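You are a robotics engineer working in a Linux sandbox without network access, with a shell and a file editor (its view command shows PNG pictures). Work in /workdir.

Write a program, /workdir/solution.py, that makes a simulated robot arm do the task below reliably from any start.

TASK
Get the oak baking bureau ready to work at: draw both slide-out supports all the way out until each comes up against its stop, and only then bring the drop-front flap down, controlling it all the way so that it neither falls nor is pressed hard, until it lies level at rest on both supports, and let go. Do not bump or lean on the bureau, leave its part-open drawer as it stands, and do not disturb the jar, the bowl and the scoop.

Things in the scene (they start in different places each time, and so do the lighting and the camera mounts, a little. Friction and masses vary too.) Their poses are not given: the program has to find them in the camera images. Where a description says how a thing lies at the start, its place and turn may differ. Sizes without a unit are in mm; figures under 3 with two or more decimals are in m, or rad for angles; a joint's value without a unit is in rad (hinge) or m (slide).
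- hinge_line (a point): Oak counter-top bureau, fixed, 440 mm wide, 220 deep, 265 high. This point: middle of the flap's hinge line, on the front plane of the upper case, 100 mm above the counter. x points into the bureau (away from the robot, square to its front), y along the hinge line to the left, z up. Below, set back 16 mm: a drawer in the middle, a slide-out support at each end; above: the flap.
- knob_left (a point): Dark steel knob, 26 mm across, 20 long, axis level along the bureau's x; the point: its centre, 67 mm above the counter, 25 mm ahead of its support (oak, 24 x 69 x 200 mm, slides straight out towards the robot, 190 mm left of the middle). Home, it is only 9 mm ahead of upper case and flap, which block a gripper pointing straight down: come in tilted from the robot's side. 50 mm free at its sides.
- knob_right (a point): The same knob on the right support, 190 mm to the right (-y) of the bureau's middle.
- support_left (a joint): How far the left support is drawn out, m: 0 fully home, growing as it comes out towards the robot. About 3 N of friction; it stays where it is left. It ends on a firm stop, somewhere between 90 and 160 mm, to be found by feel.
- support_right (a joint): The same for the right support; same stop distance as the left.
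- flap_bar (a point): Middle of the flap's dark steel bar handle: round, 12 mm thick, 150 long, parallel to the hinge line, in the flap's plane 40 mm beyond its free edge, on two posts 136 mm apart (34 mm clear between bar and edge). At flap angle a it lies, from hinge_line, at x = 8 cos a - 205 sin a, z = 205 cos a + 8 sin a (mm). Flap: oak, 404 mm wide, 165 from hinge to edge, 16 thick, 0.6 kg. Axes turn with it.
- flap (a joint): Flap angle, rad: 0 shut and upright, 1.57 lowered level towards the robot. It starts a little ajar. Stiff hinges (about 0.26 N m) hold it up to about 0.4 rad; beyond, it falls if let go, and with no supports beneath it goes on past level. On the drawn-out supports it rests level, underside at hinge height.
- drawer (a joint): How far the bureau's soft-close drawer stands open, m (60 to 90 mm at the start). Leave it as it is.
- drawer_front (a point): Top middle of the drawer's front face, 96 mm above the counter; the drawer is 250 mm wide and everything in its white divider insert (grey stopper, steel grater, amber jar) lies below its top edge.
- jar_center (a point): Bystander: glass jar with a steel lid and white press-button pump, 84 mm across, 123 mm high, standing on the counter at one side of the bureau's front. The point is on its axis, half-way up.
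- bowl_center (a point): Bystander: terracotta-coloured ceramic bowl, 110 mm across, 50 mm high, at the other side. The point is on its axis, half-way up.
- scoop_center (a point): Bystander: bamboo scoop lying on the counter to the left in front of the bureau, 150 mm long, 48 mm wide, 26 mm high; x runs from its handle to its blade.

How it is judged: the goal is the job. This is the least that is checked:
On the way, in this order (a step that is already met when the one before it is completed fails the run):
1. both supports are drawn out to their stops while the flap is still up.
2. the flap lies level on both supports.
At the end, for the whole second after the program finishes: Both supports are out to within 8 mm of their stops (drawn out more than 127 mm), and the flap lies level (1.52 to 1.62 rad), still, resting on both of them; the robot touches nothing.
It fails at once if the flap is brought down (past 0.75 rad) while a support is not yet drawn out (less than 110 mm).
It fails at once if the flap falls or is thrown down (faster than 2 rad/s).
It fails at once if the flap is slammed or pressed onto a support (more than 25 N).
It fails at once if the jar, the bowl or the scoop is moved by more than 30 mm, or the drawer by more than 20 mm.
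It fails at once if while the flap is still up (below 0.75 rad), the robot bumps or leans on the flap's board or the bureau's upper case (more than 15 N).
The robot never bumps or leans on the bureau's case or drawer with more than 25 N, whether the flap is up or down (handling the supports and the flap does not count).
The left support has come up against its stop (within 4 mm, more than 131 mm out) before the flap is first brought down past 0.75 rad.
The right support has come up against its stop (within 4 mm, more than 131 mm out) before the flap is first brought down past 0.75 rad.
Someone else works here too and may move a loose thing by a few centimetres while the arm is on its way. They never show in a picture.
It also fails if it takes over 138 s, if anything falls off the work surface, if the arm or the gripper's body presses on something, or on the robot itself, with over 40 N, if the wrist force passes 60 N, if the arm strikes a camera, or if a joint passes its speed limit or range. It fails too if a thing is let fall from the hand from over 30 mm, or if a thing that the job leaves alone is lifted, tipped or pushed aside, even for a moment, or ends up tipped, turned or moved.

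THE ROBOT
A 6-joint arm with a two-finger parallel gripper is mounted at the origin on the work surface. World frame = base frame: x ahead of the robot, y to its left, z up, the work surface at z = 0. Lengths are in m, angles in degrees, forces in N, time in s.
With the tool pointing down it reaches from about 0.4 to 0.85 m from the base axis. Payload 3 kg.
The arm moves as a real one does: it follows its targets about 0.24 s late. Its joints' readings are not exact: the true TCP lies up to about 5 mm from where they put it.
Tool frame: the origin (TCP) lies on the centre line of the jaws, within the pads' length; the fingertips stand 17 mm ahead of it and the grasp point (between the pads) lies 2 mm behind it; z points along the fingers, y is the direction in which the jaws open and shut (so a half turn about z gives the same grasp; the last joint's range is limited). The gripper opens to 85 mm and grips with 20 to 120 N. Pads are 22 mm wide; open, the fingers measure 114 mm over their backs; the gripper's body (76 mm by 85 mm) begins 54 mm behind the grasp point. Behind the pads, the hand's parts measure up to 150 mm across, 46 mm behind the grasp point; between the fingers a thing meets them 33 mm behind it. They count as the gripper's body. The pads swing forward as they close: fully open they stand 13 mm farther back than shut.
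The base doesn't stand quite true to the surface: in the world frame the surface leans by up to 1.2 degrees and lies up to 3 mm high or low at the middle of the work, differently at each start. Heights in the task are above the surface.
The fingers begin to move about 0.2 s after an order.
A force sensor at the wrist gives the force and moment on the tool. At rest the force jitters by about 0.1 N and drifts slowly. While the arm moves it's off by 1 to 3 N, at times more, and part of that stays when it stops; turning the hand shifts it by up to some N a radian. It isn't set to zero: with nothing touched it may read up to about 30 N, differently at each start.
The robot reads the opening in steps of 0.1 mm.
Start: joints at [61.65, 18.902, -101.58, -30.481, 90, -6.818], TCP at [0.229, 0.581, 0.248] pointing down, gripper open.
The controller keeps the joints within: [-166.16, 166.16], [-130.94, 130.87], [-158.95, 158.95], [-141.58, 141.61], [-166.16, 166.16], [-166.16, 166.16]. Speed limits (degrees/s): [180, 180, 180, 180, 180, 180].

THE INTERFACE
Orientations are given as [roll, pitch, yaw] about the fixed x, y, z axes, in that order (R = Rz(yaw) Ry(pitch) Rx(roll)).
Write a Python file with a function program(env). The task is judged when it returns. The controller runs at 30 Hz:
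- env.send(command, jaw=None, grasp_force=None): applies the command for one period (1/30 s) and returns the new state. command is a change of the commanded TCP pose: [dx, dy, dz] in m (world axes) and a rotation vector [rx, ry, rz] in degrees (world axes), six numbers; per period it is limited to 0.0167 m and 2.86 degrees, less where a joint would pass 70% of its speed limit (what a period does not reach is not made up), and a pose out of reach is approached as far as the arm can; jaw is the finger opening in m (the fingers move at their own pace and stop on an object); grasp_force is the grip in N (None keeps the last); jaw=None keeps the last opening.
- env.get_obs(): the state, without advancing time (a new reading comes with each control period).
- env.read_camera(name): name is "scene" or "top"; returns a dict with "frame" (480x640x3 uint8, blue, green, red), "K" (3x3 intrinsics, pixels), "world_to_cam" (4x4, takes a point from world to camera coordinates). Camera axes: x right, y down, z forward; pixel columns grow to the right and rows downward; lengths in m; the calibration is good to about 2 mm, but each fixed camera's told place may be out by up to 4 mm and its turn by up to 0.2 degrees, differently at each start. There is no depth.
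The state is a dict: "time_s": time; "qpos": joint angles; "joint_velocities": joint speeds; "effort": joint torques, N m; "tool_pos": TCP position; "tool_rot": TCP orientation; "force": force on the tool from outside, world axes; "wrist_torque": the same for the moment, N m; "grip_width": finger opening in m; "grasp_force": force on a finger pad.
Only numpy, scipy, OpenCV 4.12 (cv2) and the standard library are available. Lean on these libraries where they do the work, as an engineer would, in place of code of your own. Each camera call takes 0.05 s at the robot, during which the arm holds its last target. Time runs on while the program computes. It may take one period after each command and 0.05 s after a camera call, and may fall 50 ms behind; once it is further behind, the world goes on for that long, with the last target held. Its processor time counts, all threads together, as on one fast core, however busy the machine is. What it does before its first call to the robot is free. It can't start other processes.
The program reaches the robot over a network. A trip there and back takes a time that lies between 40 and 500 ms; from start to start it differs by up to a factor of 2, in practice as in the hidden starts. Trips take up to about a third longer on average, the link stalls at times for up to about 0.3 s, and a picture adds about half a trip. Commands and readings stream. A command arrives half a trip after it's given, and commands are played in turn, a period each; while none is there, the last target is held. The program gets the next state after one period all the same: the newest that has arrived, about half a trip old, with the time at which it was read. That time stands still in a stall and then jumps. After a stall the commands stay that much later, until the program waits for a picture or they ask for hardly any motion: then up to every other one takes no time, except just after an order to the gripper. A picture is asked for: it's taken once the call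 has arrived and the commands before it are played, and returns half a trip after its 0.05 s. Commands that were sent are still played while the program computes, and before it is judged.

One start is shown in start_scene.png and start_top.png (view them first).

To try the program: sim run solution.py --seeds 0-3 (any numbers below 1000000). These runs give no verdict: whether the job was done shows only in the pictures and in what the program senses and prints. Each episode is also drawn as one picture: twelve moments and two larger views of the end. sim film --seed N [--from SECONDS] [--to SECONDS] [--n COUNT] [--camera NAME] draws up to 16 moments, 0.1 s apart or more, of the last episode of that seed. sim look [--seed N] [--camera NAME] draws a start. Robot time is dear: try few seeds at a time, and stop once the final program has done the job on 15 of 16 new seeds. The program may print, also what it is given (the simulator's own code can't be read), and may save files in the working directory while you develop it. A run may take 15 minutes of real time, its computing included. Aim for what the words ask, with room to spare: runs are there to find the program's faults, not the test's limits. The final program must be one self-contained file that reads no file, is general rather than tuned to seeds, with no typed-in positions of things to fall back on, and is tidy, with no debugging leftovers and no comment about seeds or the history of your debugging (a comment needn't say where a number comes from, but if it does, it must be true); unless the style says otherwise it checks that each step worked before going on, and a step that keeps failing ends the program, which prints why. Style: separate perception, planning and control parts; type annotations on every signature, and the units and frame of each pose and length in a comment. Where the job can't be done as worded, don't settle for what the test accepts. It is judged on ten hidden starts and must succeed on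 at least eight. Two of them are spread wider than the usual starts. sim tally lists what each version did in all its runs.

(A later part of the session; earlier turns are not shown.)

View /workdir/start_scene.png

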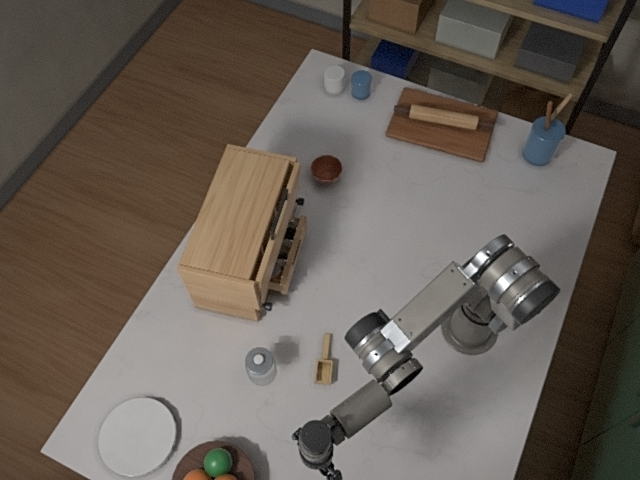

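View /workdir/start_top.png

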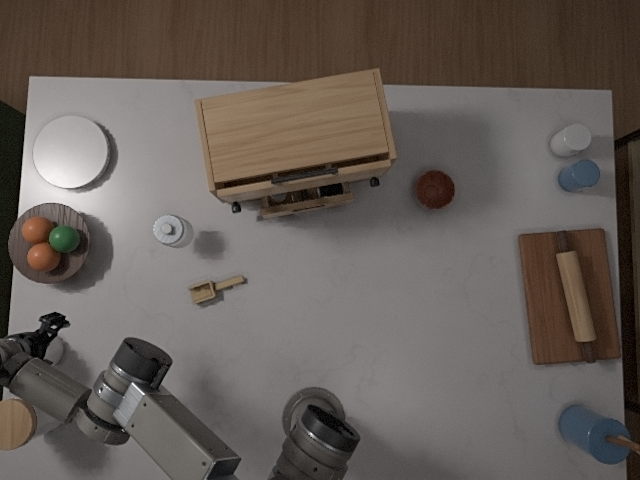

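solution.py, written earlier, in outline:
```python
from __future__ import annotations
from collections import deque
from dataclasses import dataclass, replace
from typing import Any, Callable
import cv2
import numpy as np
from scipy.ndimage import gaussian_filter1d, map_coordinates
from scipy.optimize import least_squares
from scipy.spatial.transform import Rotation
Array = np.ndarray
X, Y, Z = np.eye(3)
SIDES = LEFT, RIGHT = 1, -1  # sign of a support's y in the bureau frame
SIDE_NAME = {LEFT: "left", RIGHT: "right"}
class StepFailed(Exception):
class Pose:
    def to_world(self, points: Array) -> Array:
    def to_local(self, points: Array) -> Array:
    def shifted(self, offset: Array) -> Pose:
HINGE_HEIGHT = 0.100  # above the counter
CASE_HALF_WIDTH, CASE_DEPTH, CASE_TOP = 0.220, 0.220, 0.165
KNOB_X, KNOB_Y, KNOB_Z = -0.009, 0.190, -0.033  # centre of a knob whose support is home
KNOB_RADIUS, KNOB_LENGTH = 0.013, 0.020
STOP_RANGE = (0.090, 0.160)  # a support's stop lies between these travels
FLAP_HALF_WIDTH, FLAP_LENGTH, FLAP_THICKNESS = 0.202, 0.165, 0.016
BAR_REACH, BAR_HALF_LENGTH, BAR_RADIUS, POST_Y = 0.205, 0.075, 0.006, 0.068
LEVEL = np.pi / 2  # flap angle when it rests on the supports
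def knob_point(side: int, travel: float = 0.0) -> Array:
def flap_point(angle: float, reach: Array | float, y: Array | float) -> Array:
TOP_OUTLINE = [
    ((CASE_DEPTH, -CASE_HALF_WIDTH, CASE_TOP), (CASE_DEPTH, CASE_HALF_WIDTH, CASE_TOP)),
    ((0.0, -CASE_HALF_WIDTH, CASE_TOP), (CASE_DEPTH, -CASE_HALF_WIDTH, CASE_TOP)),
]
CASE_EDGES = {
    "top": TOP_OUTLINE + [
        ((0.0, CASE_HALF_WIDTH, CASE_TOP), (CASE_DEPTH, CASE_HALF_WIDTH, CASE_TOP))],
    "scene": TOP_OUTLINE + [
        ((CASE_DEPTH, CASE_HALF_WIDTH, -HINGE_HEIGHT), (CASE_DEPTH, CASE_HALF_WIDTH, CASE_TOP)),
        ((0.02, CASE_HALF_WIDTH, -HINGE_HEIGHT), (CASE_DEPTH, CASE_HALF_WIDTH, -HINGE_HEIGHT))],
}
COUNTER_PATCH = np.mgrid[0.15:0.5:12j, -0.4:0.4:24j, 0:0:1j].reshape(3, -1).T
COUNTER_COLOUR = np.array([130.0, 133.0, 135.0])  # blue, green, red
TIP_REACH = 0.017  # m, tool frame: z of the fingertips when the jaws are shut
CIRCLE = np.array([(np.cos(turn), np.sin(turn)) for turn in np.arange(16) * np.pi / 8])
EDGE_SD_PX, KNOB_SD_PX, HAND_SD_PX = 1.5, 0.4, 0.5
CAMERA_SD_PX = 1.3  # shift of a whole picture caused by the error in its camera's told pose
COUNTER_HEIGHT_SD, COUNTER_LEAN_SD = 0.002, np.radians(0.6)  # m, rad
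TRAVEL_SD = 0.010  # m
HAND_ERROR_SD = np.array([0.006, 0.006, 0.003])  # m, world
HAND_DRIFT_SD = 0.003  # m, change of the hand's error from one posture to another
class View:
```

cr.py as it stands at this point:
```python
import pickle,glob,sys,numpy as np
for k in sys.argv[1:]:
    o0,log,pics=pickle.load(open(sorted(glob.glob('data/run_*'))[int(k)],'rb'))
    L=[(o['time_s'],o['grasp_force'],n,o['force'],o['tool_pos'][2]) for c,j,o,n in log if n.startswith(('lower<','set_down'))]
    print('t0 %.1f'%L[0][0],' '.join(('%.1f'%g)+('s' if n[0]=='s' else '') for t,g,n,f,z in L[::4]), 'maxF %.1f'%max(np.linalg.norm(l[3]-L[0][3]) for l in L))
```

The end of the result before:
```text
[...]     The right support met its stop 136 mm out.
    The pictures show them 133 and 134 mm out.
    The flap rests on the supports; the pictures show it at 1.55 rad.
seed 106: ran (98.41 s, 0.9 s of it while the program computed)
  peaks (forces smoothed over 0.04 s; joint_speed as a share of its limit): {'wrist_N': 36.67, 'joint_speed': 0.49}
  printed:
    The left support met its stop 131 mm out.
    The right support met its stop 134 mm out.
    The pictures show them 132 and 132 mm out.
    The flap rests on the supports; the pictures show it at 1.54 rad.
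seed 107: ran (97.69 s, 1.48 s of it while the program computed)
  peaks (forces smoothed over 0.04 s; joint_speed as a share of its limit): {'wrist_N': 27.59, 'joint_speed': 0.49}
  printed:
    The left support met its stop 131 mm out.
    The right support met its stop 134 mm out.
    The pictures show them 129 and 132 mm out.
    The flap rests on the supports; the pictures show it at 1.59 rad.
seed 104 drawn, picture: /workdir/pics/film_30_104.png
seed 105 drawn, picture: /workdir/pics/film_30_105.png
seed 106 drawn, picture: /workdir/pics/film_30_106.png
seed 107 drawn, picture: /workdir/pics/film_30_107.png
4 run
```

```bash
cd /workdir && sim run solution.py --seeds 108-111
```

View /workdir/pics/film_30_106.png

```text
seed 108: ran (91.47 s, 1.23 s of it while the program computed)
  peaks (forces smoothed over 0.04 s; joint_speed as a share of its limit): {'wrist_N': 27.91, 'joint_speed': 0.49}
  printed:
    The left support met its stop 132 mm out.
    The right support met its stop 135 mm out.
    The pictures show them 134 and 134 mm out.
    Stopped: the pictures show the flap at 1.92 rad, not level.
seed 109: ran (96.62 s, 0.89 s of it while the program computed)
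  peaks (forces smoothed over 0.04 s; joint_speed as a share of its limit): {'wrist_N': 29.55, 'joint_speed': 0.49}
  printed:
    The left support met its stop 134 mm out.
    The right support met its stop 139 mm out.
    The pictures show them 135 and 137 mm out.
    The flap rests on the supports; the pictures show it at 1.57 rad.
seed 110: ran (99.01 s, 0.95 s of it while the program computed)
  peaks (forces smoothed over 0.04 s; joint_speed as a share of its limit): {'wrist_N': 24.49, 'joint_speed': 0.49}
  printed:
    The left support met its stop 131 mm out.
    The right support met its stop 132 mm out.
    The pictures show them 131 and 132 mm out.
    The flap rests on the supports; the pictures show it at 1.59 rad.
seed 111: ran (97.46 s, 1.03 s of it while the program computed)
  peaks (forces smoothed over 0.04 s; joint_speed as a share of its limit): {'wrist_N': 26.22, 'joint_speed': 0.49}
  printed:
    The left support met its stop 135 mm out.
    The right support met its stop 134 mm out.
    The pictures show them 135 and 136 mm out.
    The flap rests on the supports; the pictures show it at 1.55 rad.
seed 108 drawn, picture: /workdir/pics/film_34_108.png
seed 109 drawn, picture: /workdir/pics/film_34_109.png
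seed 110 drawn, picture: /workdir/pics/film_34_110.png
seed 111 drawn, picture: /workdir/pics/film_34_111.png
4 run
```

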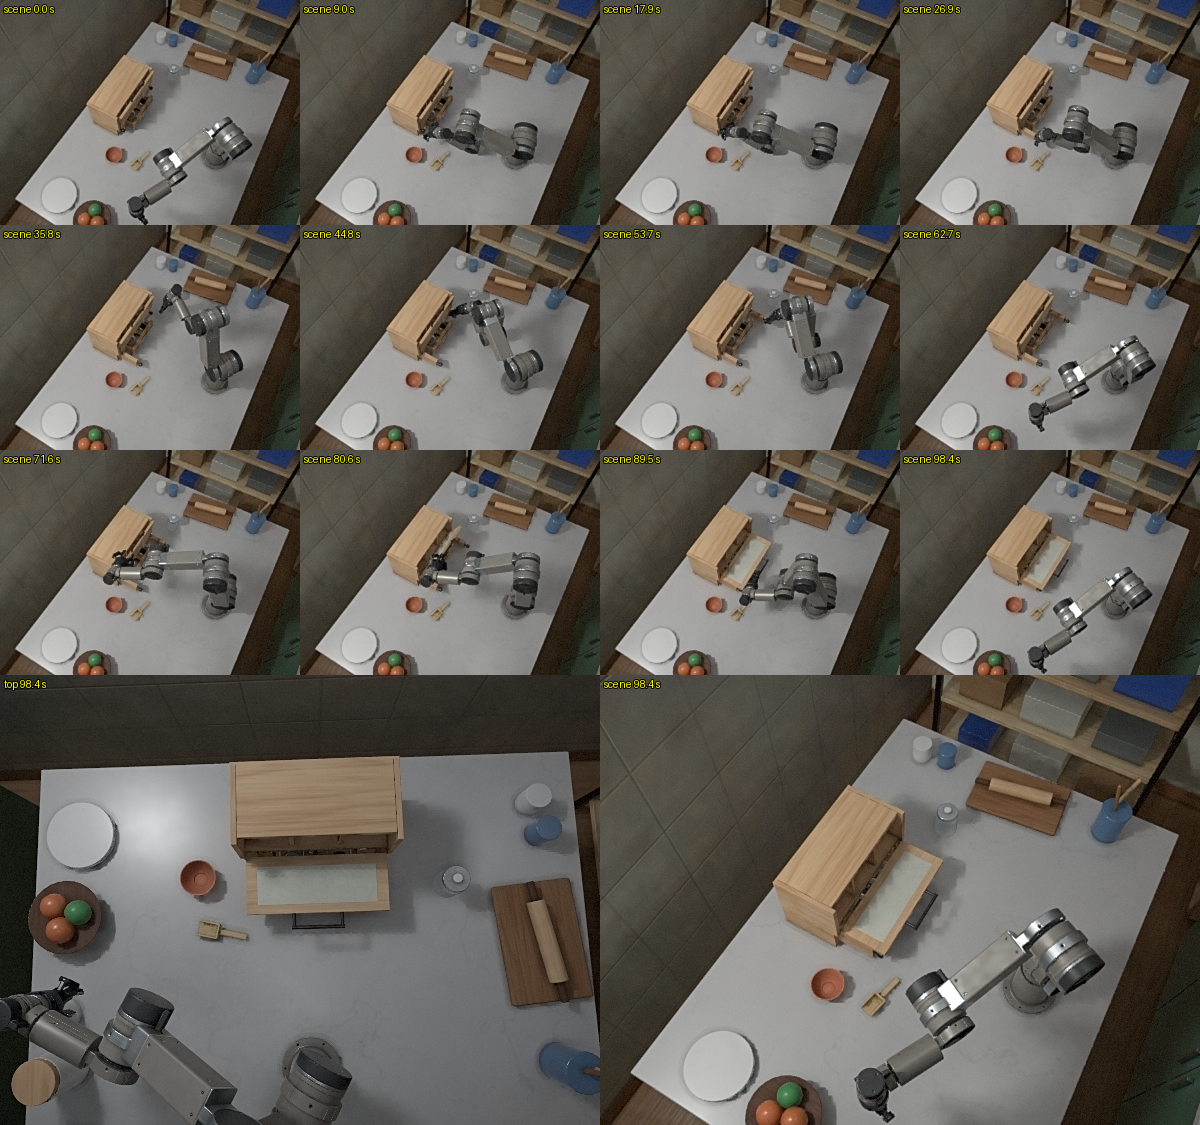

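View /workdir/pics/film_34_108.png

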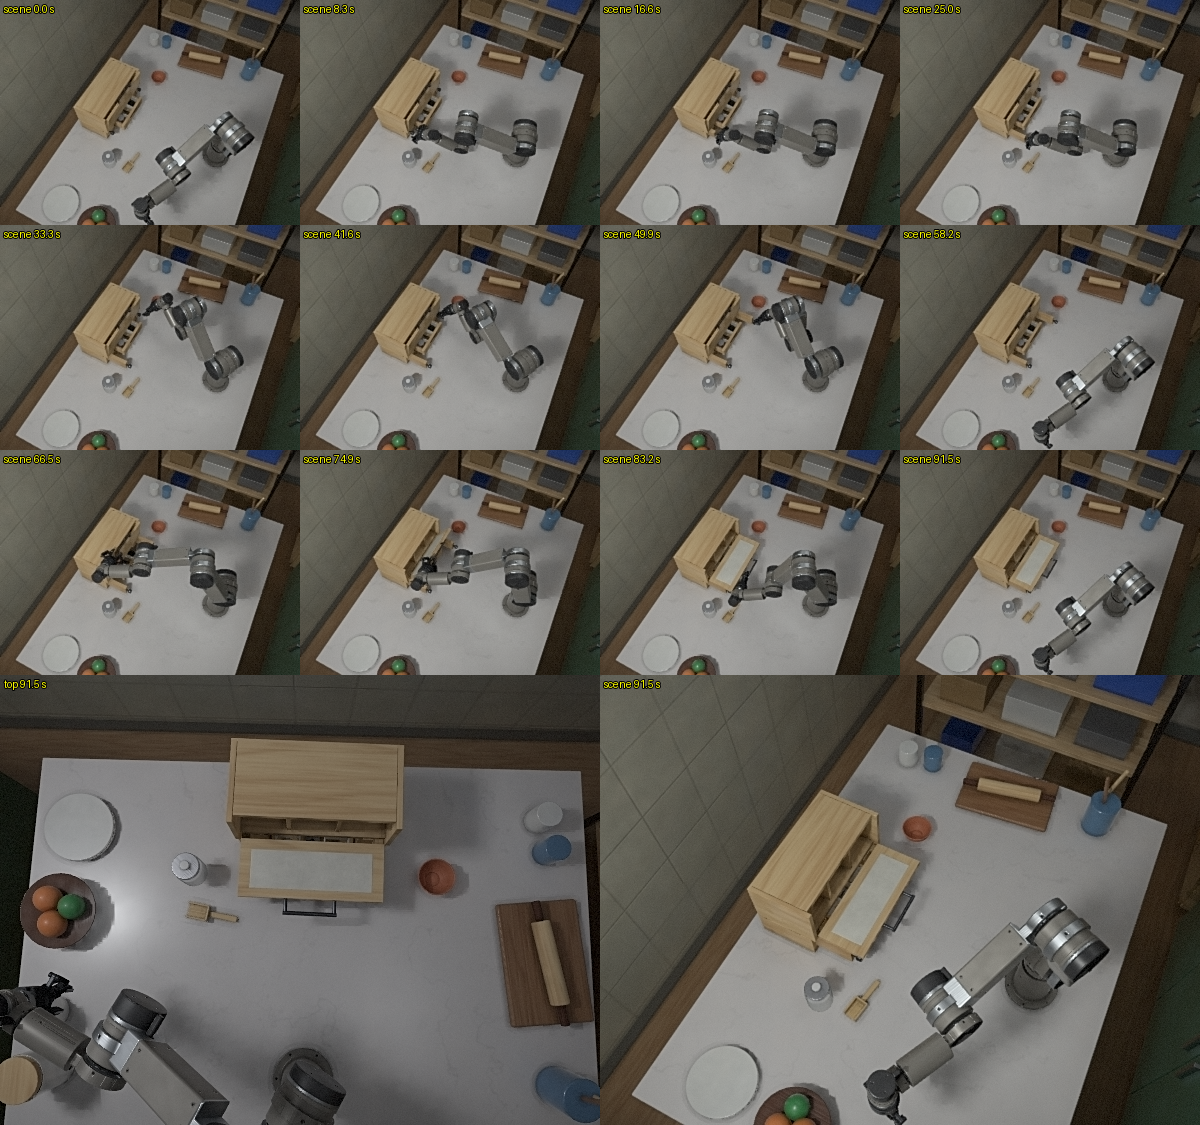

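```bash
cd /workdir && cat grab.py; for c in top scene; do sim film --seed 108 --from 91.2 --to 91.4 --n 1 --camera $c; done; ls -t pics | head -3; python3 -c "
import cv2,glob,os
for f in sorted(glob.glob('pics/*'),key=os.path.getmtime)[-2:]: print(f,cv2.imread(f).shape)"
```

```text
import pickle, time
def program(env):
    d={n:env.read_camera(n) for n in ("scene","top")}
    pickle.dump(d,open('data/g_%d.pkl'%int(time.time()*1000),'wb'))
picture: /workdir/pics/part_2_108.png
picture: /workdir/pics/part_3_108.png
part_3_108.png
part_2_108.png
film_34_111.png
pics/part_2_108.png (450, 1200, 3)
pics/part_3_108.png (450, 1200, 3)
```

```bash
cd /workdir && sed 's#data/g_%d.pkl.%int(time.time()\*1000)#data/h_108.pkl'"'"'#' grab.py > grab2.py && cat grab2.py && sim run grab2.py --seeds 108 && cat > lf.py <<'E'
import pickle,glob
from solution import *
import solution as S
cases=[]
d=pickle.load(open('data/h_108.pkl','rb'));F=[View(n,d[n]) for n in ('top','scene')];b=locate_bureau(F)
im=cv2.imread('pics/film_34_108.png')[675:]
cases.append((b,[View(f.name,dict(d[f.name],frame=cv2.resize(i,(640,480),interpolation=cv2.INTER_CUBIC)),f) for f,i in zip(F,(im[:,:600],im[:,600:]))]))
for f in sorted(glob.glob('data/run_*'))[5:]:
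    o0,log,pics=pickle.load(open(f,'rb'))
    F=[View(n,r) for _,n,r in pics[:2]];b=locate_bureau(F)
    cases.append((b,[View(n,r,f) for (_,n,r),f in zip(pics[-2:],F)]))
pickle.dump(cases,open('/tmp/cases.pkl','wb'))
for b,V in cases: print(measure_lowered_flap(V,b))
E
python3 lf.py
```

```text
import pickle, time
def program(env):
    d={n:env.read_camera(n) for n in ("scene","top")}
    pickle.dump(d,open('data/h_108.pkl','wb'))
seed 108: ran (2.1 s)
  peaks (forces smoothed over 0.04 s; joint_speed as a share of its limit): {'wrist_N': 0.02, 'joint_speed': 0.0}
1 run
1.754999999999984
1.5949999999999873
1.5699999999999878
1.5899999999999874
1.5699999999999878
1.559999999999988
```

```bash
cd /workdir && cat > lf2.py <<'E'
import pickle
from solution import *
cases=pickle.load(open('/tmp/cases.pkl','rb'))
angles=np.arange(1.0,2.0,0.005); spread=np.linspace(-.8,.8,15)
def ridge(view,b,reach,y,dr,dy):
    mid=along_flap(view,view.red,b,angles,reach,y)
    return np.minimum(*[along_flap(view,view.red,b,angles,reach+s*dr,y+s*dy) for s in (1,-1)])-mid
def board(view,b):
    w=lambda r,y: along_flap(view,view.warmth,b,angles,r,y)
    y=FLAP_HALF_WIDTH*spread
    return w(FLAP_LENGTH-.005,y)-w(FLAP_LENGTH+.012,y)
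rows=[]
for b,V in cases:
    row=[]
    post=FLAP_LENGTH+(BAR_REACH-FLAP_LENGTH)*(1+spread/2)/2
    tot=0
    for v in V:
        cs=[ridge(v,b,BAR_REACH,BAR_HALF_LENGTH*spread,.012,0),ridge(v,b,post,POST_Y,0,.012),ridge(v,b,post,-POST_Y,0,.012),board(v,b)]
        im=np.full((200,600,3),255,np.uint8);cv2.line(im,(342,0),(342,200),(0,0,0));cv2.line(im,(0,150),(600,150),(0,0,0))
        for c,col in zip(cs,[(0,0,255),(0,160,0),(255,0,0),(255,0,255)]): cv2.polylines(im,[np.c_[(angles-1)*600,150-c].astype(np.int32)],False,col)
        row.append(im);tot=tot+np.array(cs)
    print(angles[tot[:3].sum(0).argmax()],tot[:3].sum(0).max()/6,angles[tot.sum(0).argmax()],angles[tot[3].argmax()])
    rows.append(np.hstack(row))
cv2.imwrite('a.png',np.vstack(rows))
E
python3 lf2.py
```

View /workdir/a.png

```text
1.754999999999984 7.0701985 1.754999999999984 1.46499999999999
1.5949999999999873 52.40019 1.5899999999999874 1.4499999999999904
1.5749999999999877 67.821815 1.5699999999999878 1.514999999999989
1.5899999999999874 47.010937 1.5899999999999874 1.4799999999999898
1.5699999999999878 66.55864 1.5699999999999878 1.5349999999999886
1.564999999999988 68.11309 1.559999999999988 1.5349999999999886
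```

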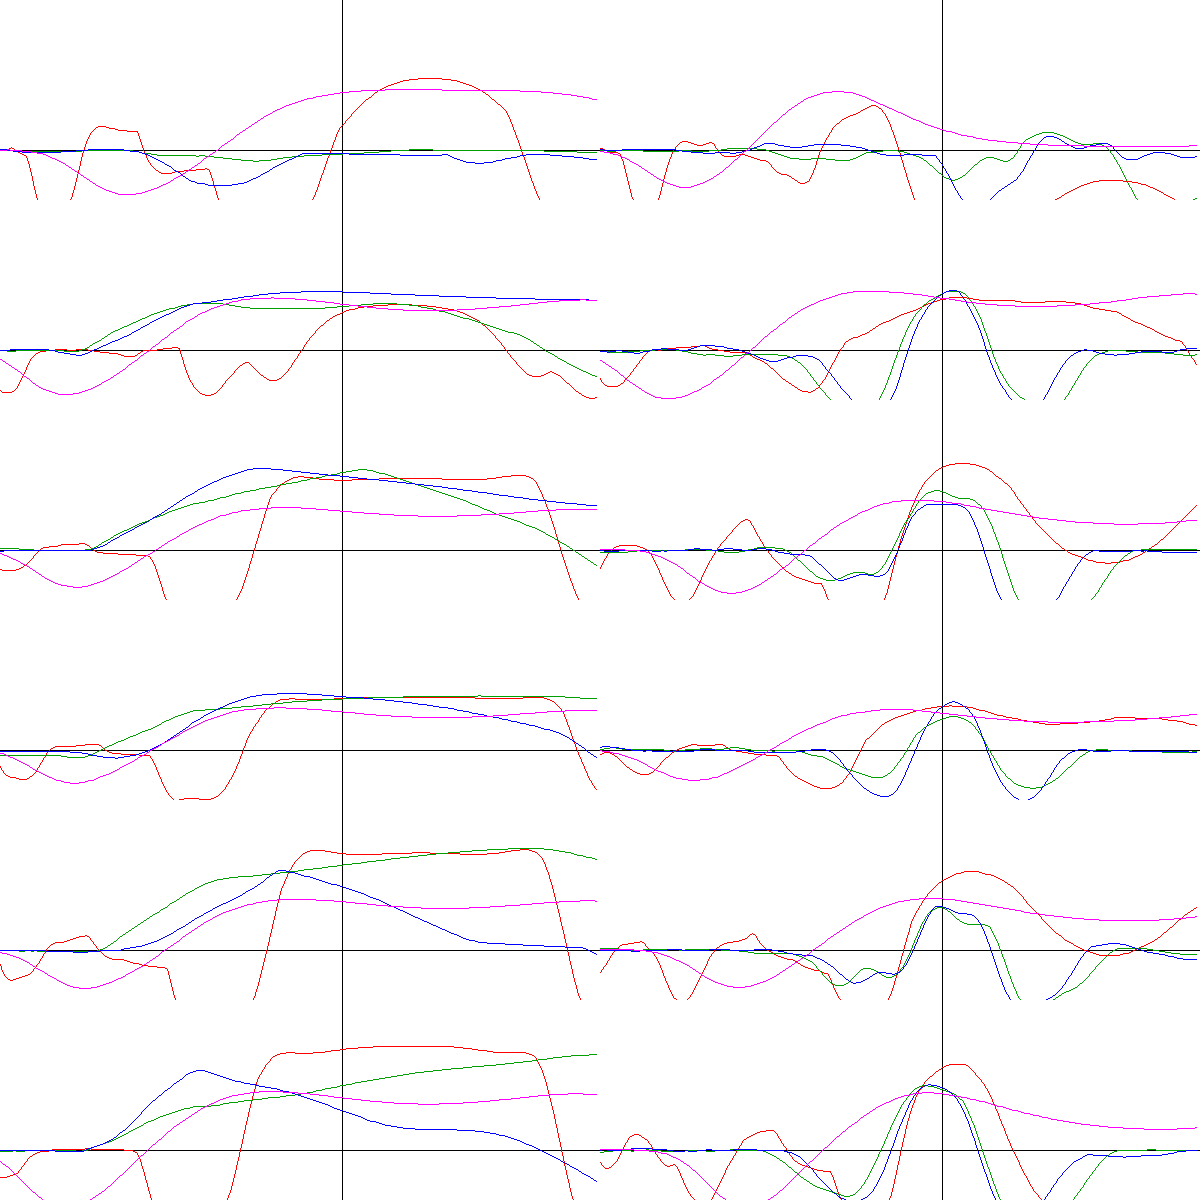

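```bash
cd /workdir && cat > lf3.py <<'E'
import pickle
from solution import *
cases=pickle.load(open('/tmp/cases.pkl','rb'))
d=pickle.load(open('data/h_108.pkl','rb'));F=[View(n,d[n]) for n in ('top','scene')];b=locate_bureau(F)
print(b.pos,b.rot.as_euler('xyz',degrees=True),[f.shift for f in F], measure_raised_flap(F,b))
rows=[]
for V,a in ((F,measure_raised_flap(F,b)),(cases[0][1],LEVEL)):
    row=[]
    for v in V:
        c=v.project(b.pos).astype(int);k=4;o=c-110
        im=cv2.resize(np.clip(v.image,0,255).astype(np.uint8)[o[1]:o[1]+220,o[0]:o[0]+220],None,fx=k,fy=k,interpolation=cv2.INTER_CUBIC)
        P=[flap_point(a,.205,y) for y in(-.075,0,.075)]+[flap_point(a,r,y) for y in(-.068,.068,-.202,.202) for r in (.165,.185)]+[knob_point(s,0 if a<1 else .134) for s in SIDES]+[np.array(p) for e in CASE_EDGES[v.name] for p in e]
        for p in P: cv2.circle(im,tuple(((v.project(b.to_world(p))-o+.5)*k).astype(int)),3,(0,0,255),-1)
        row.append(im)
    rows.append(np.hstack(row))
cv2.imwrite('a.png',np.vstack(rows))
E
python3 lf3.py
```

View /workdir/a.png

```text
[ 0.66749737 -0.01299412  0.1002096 ] [ 0.44561714 -0.10575457 -1.0022802 ] [array([-0.71659715, -0.72439863]), array([ 1.09442216, -0.36062753])] 0.13
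```

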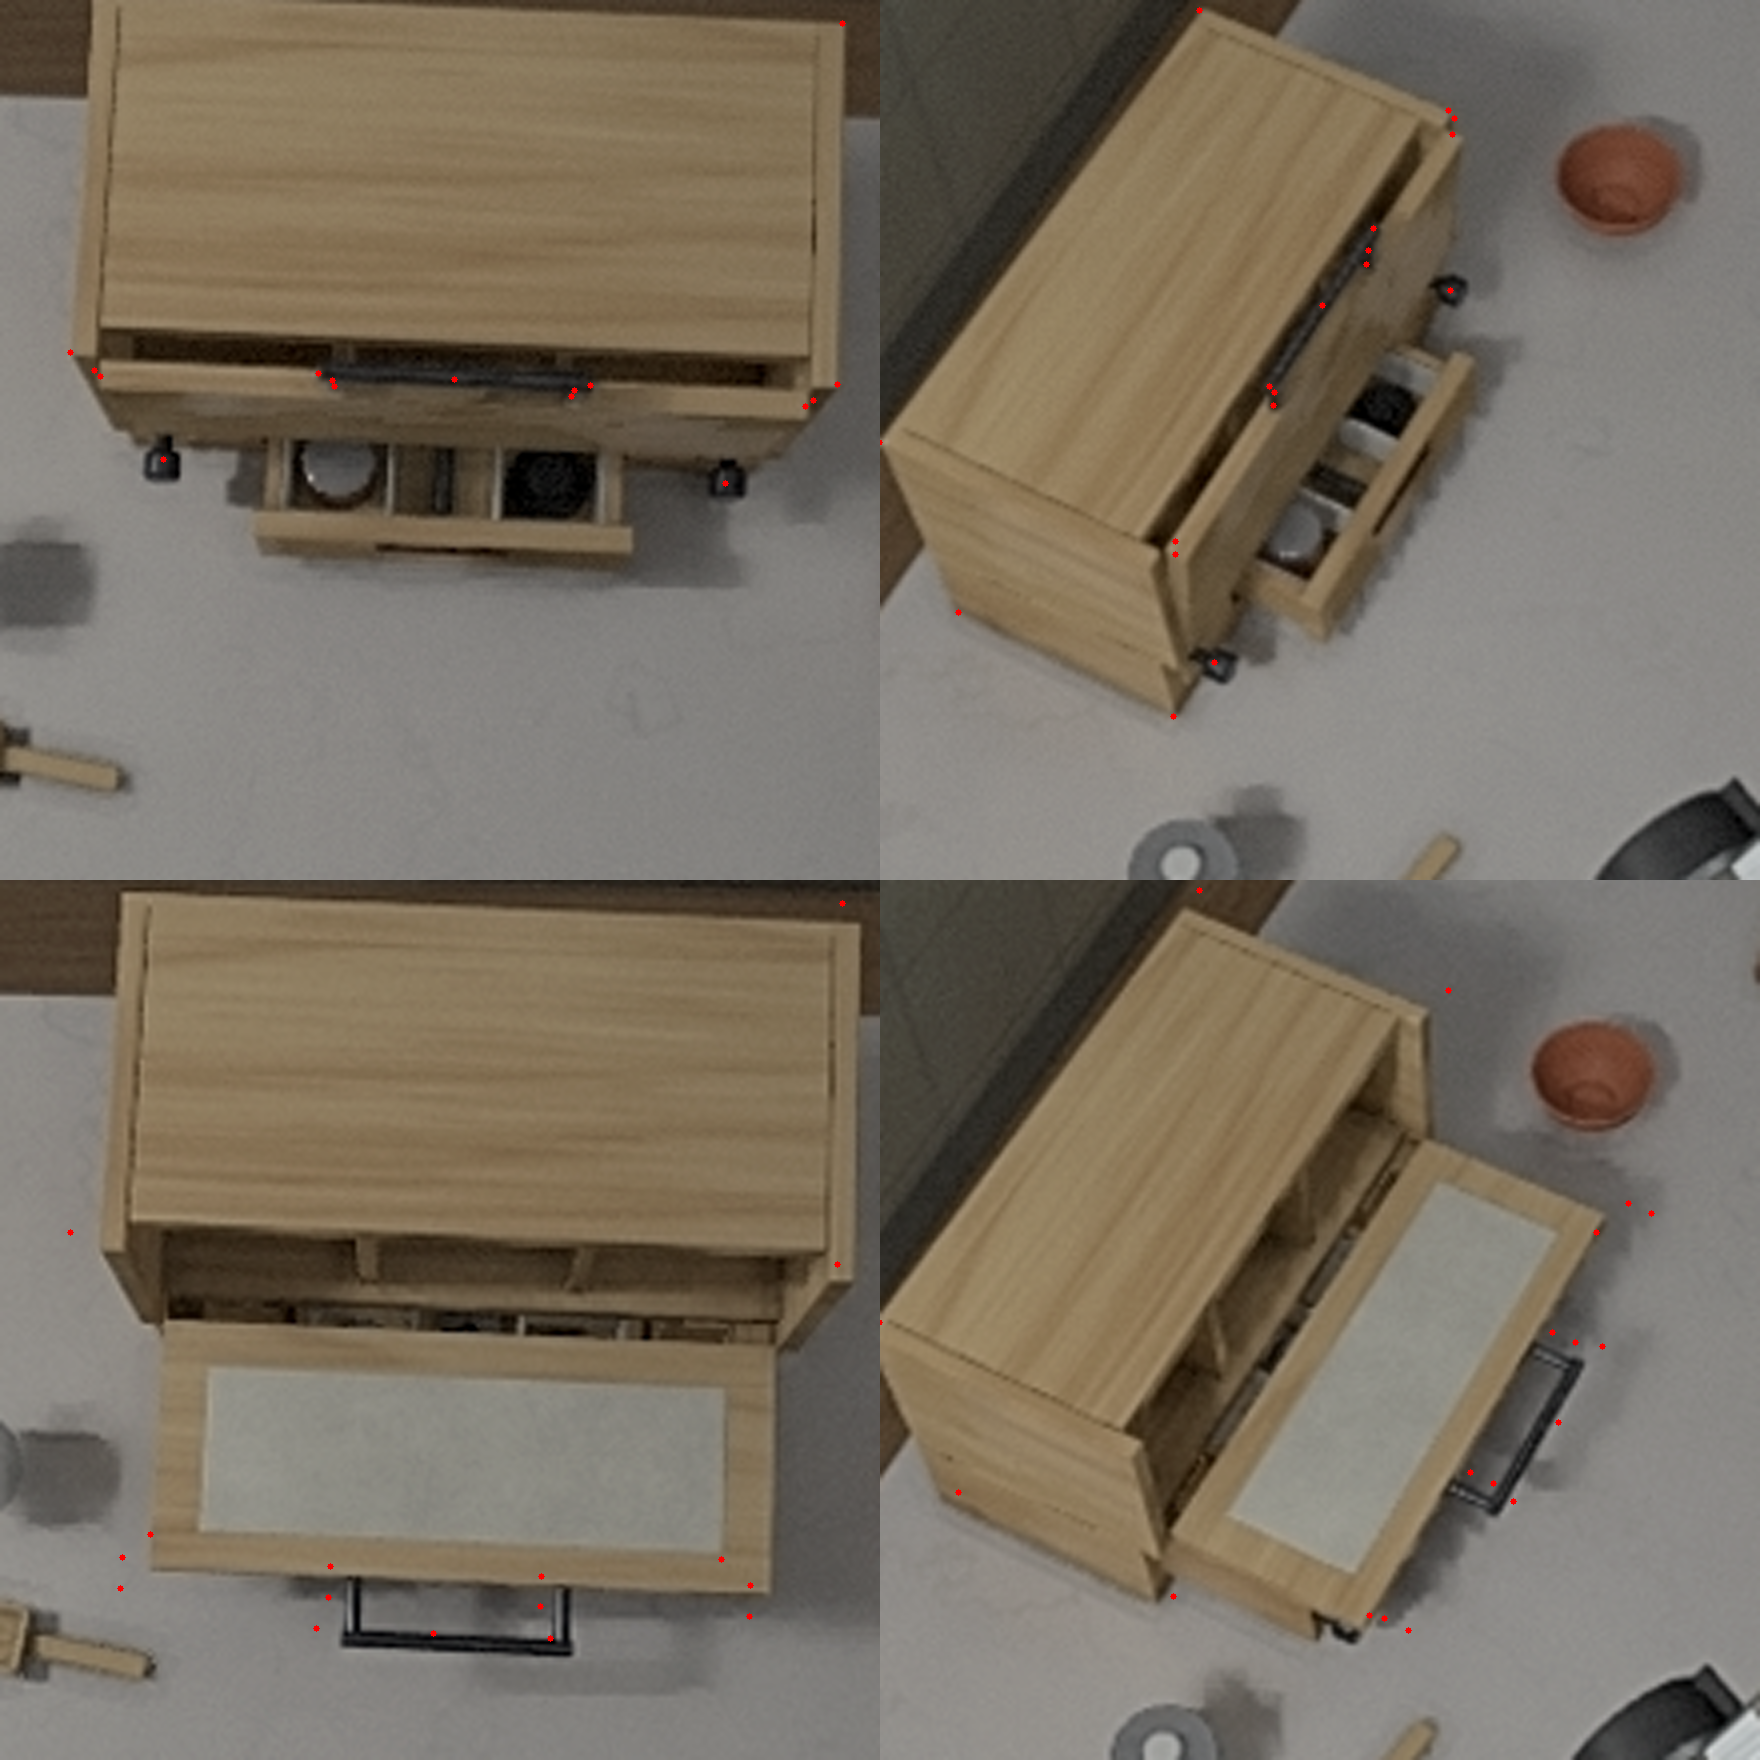

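```bash
cd /workdir && sim run dev.py --seeds 108 && python3 - <<'E'
s=open('lf.py').read()
s=s.replace("cases.append((b,[View(f.name,dict(d","0 and cases.append((b,[View(f.name,dict(d").replace("sorted(glob.glob('data/run_*'))[5:]","sorted(glob.glob('data/run_*'))[5:][::-1]")
open('lf.py','w').write(s)
E
python3 lf.py; python3 lf2.py; cp a.png b.png; python3 lf3.py
```

View /workdir/b.png

View /workdir/a.png

```text
seed 108: ran (91.47 s, 1.23 s of it while the program computed)
  peaks (forces smoothed over 0.04 s; joint_speed as a share of its limit): {'wrist_N': 27.91, 'joint_speed': 0.49}
  printed:
    The left support met its stop 132 mm out.
    The right support met its stop 135 mm out.
    The pictures show them 134 and 134 mm out.
    Stopped: the pictures show the flap at 1.92 rad, not level.
    data/run_1799219471646.pkl
seed 108 drawn, picture: /workdir/pics/film_36_108.png
1 run
1.9199999999999804
1.559999999999988
1.5699999999999878
1.5899999999999874
1.5699999999999878
1.5949999999999873
1.9249999999999803 27.082314 1.5499999999999883 1.5499999999999883
1.564999999999988 68.11309 1.559999999999988 1.5349999999999886
1.5699999999999878 66.55864 1.5699999999999878 1.5349999999999886
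1.5899999999999874 47.010937 1.5899999999999874 1.4799999999999898
1.5749999999999877 67.821815 1.5699999999999878 1.514999999999989
1.5949999999999873 52.40019 1.5899999999999874 1.4499999999999904
[ 0.66749737 -0.01299412  0.1002096 ] [ 0.44561714 -0.10575457 -1.0022802 ] [array([-0.71659715, -0.72439863]), array([ 1.09442216, -0.36062753])] 0.13
```

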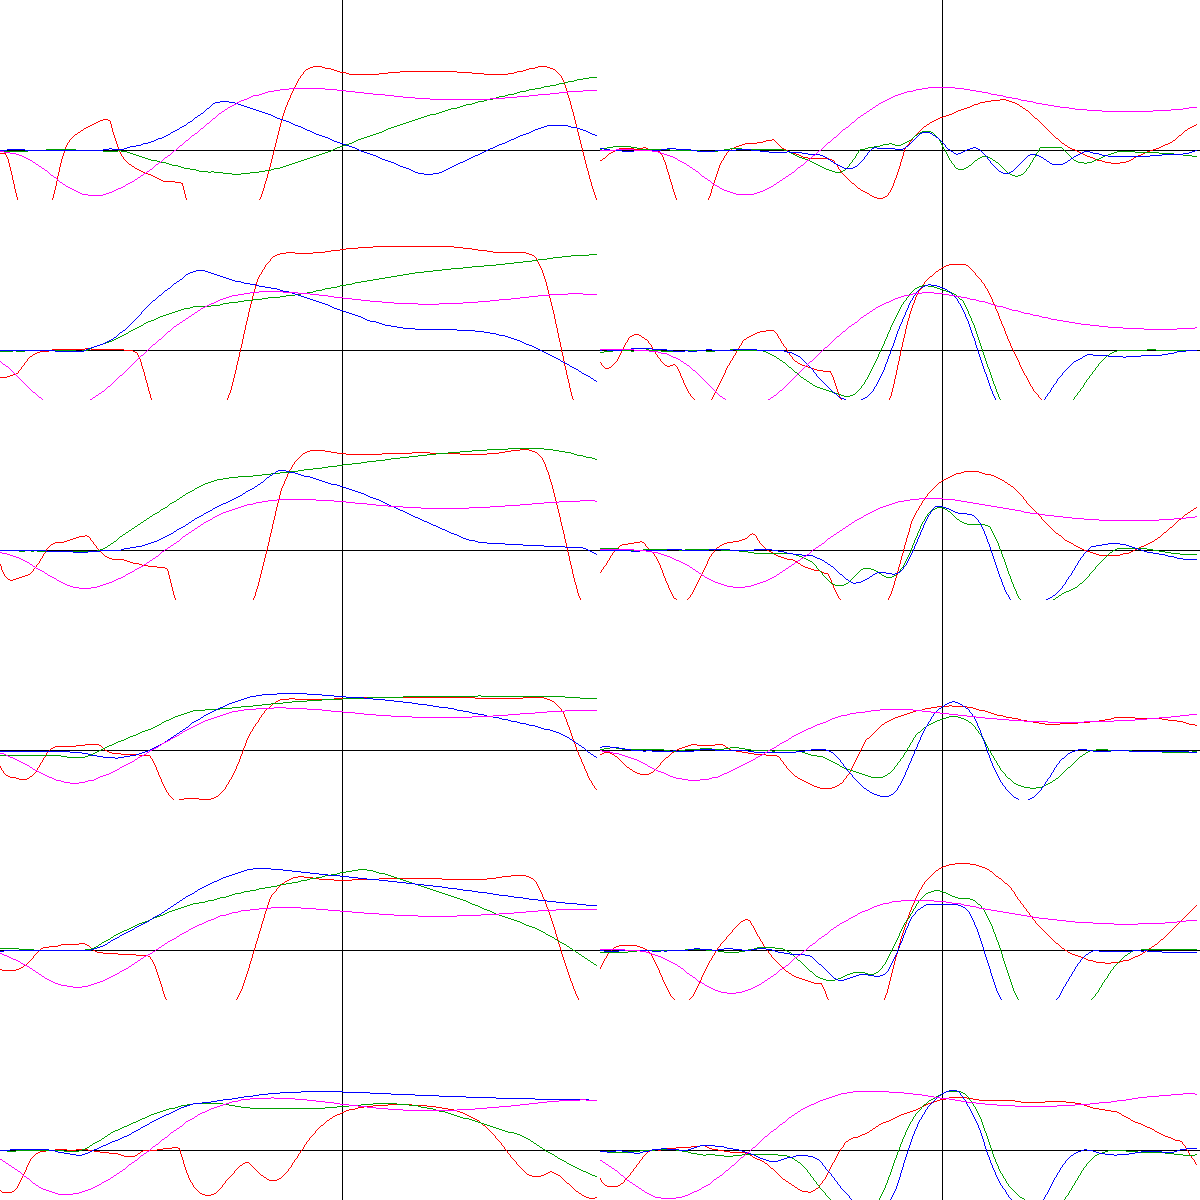

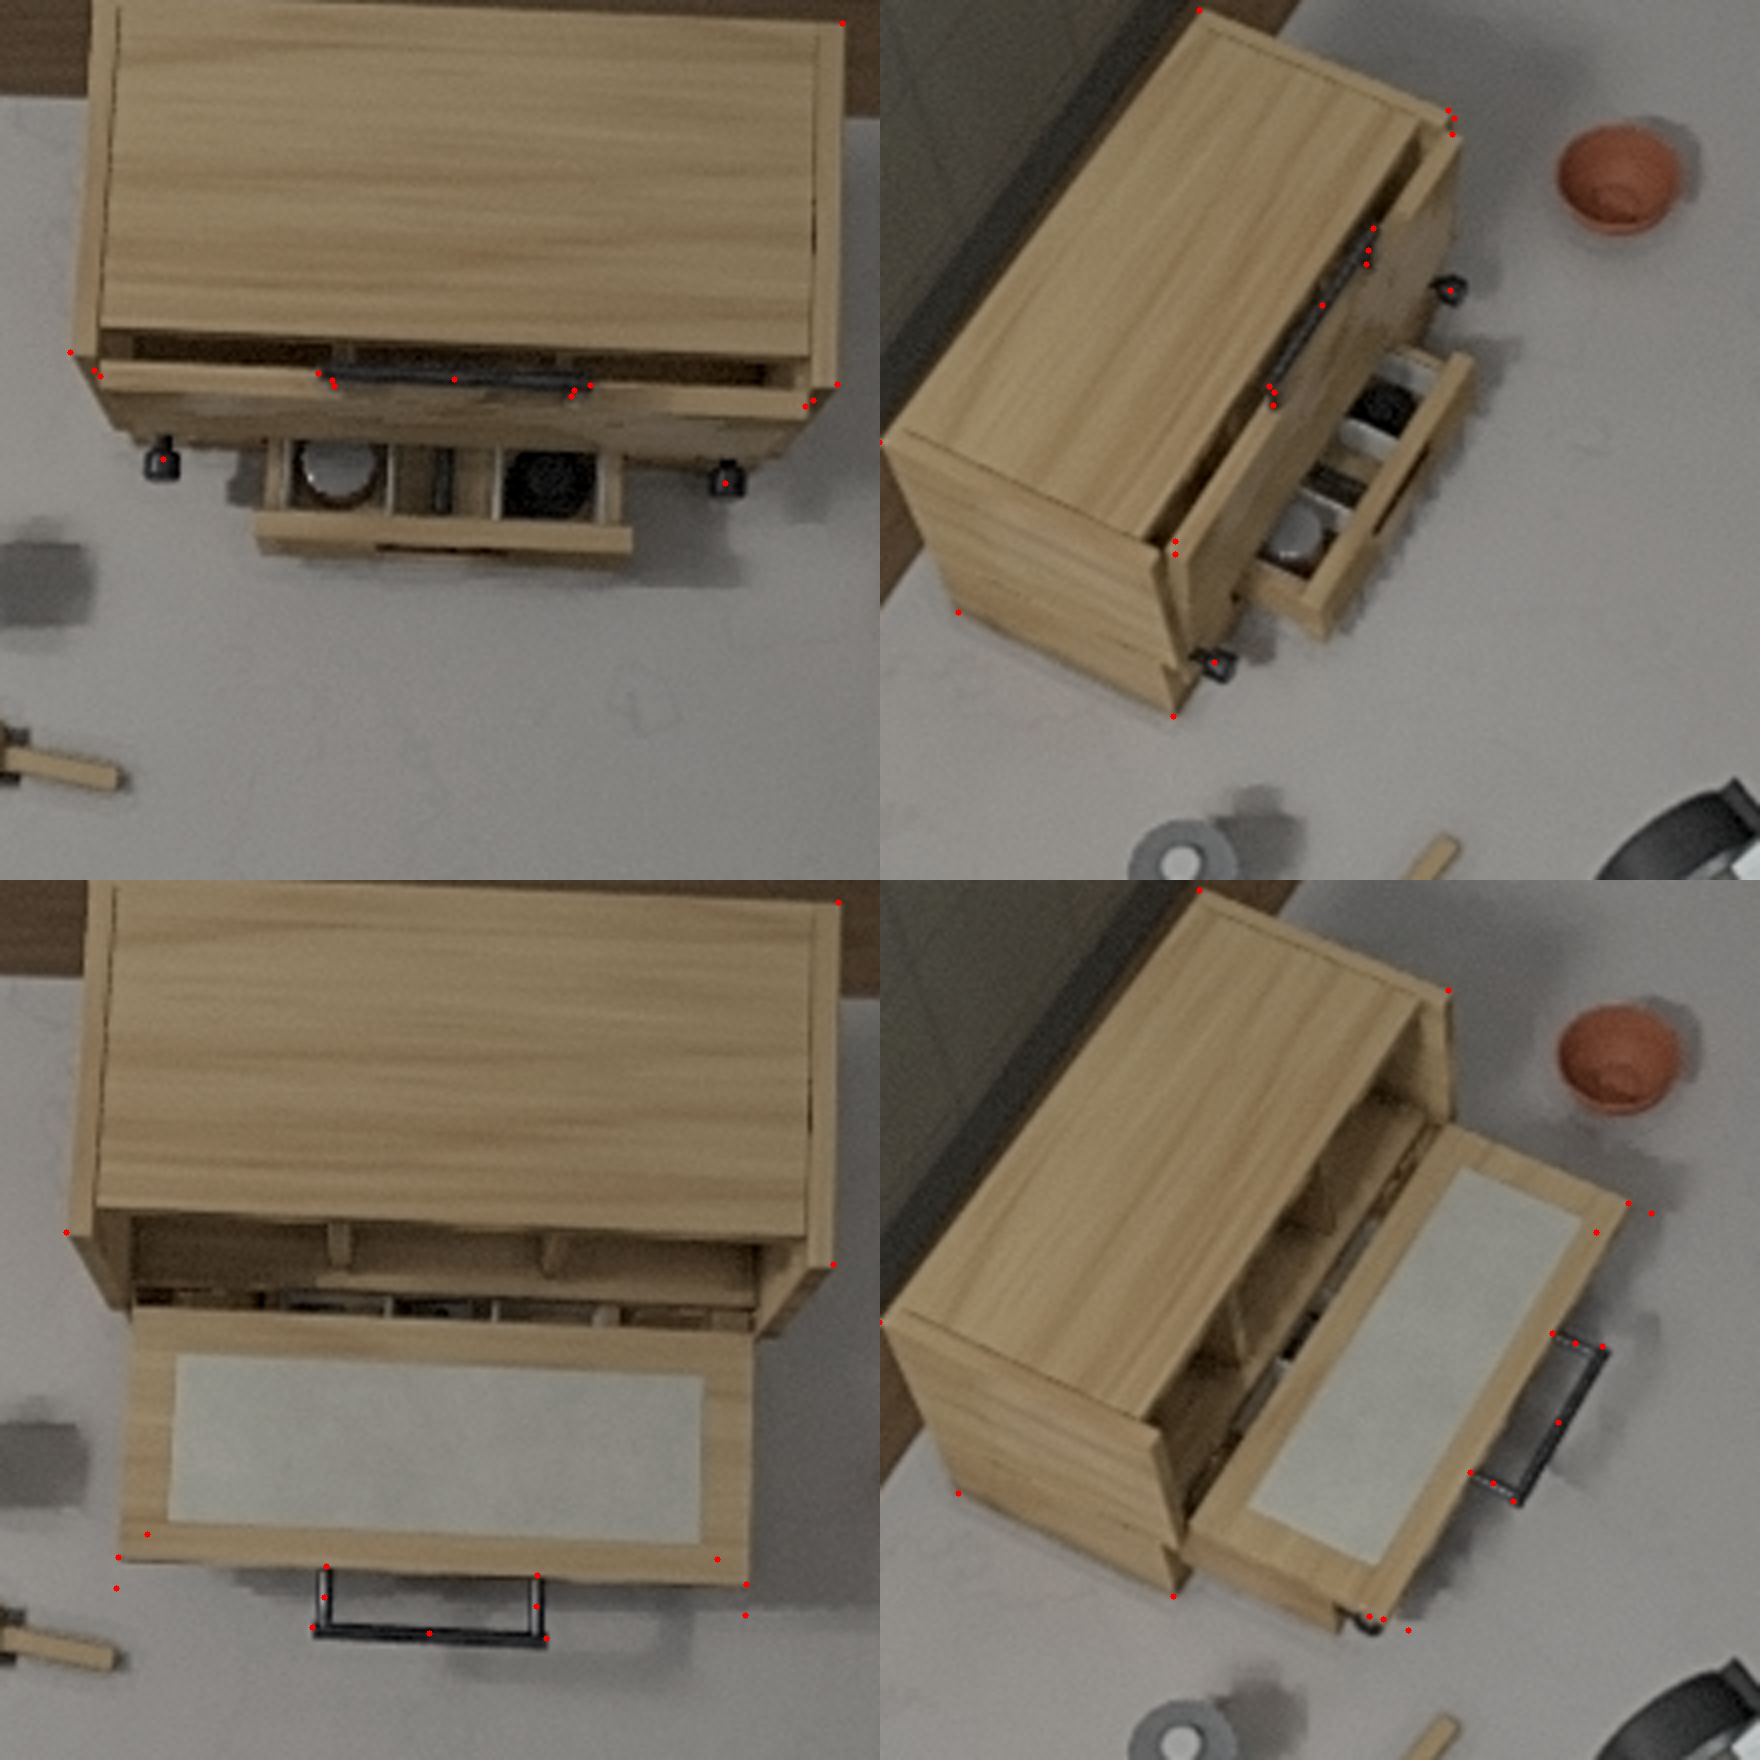

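```bash
cd /workdir && cat > lf4.py <<'E'
import pickle
from solution import *
cases=pickle.load(open('/tmp/cases.pkl','rb'))
angles=np.arange(1.0,2.0,0.005)
def outline(margin):
    spread=np.linspace(0.4,0.95,12)
    return np.r_[FLAP_LENGTH*spread,FLAP_LENGTH*spread,np.full(24,FLAP_LENGTH+margin)], np.r_[np.full(12,FLAP_HALF_WIDTH+margin),np.full(12,-FLAP_HALF_WIDTH-margin),FLAP_HALF_WIDTH*spread,-FLAP_HALF_WIDTH*spread]
rows=[]
for b,V in cases:
    row=[];res=[]
    for m in (.003,.005):
      tot=0
      for v in V:
        ri,yi=outline(-m);ro,yo=outline(m)
        cs=[along_flap(v,v.warmth,b,angles,ri[s],yi[s])-along_flap(v,v.warmth,b,angles,ro[s],yo[s]) for s in (slice(0,12),slice(12,24),slice(24,48))]
        tot=tot+np.array(cs)
        if m==.005:
            im=np.full((200,600,3),255,np.uint8);cv2.line(im,(342,0),(342,200),(0,0,0));cv2.line(im,(0,150),(600,150),(0,0,0))
            for c,col in zip(cs,[(0,0,255),(0,160,0),(255,0,0)]): cv2.polylines(im,[np.c_[(angles-1)*600,150-2*c].astype(np.int32)],False,col)
            row.append(im)
      t=(tot[0]+tot[1]+2*tot[2])/8
      res+=['%.3f %.0f (far %.0f)'%(angles[t.argmax()],t.max(),t[abs(angles-LEVEL)>.08].max())]
    print(res)
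    rows.append(np.hstack(row))
cv2.imwrite('a.png',np.vstack(rows))
E
python3 lf4.py
```

View /workdir/a.png

```text
['1.595 24 (far 23)', '1.590 37 (far 36)']
['1.575 22 (far 20)', '1.575 34 (far 31)']
['1.575 19 (far 18)', '1.585 30 (far 28)']
['1.550 19 (far 18)', '1.550 29 (far 28)']
['1.560 18 (far 16)', '1.565 28 (far 26)']
['1.530 23 (far 22)', '1.540 35 (far 34)']
```

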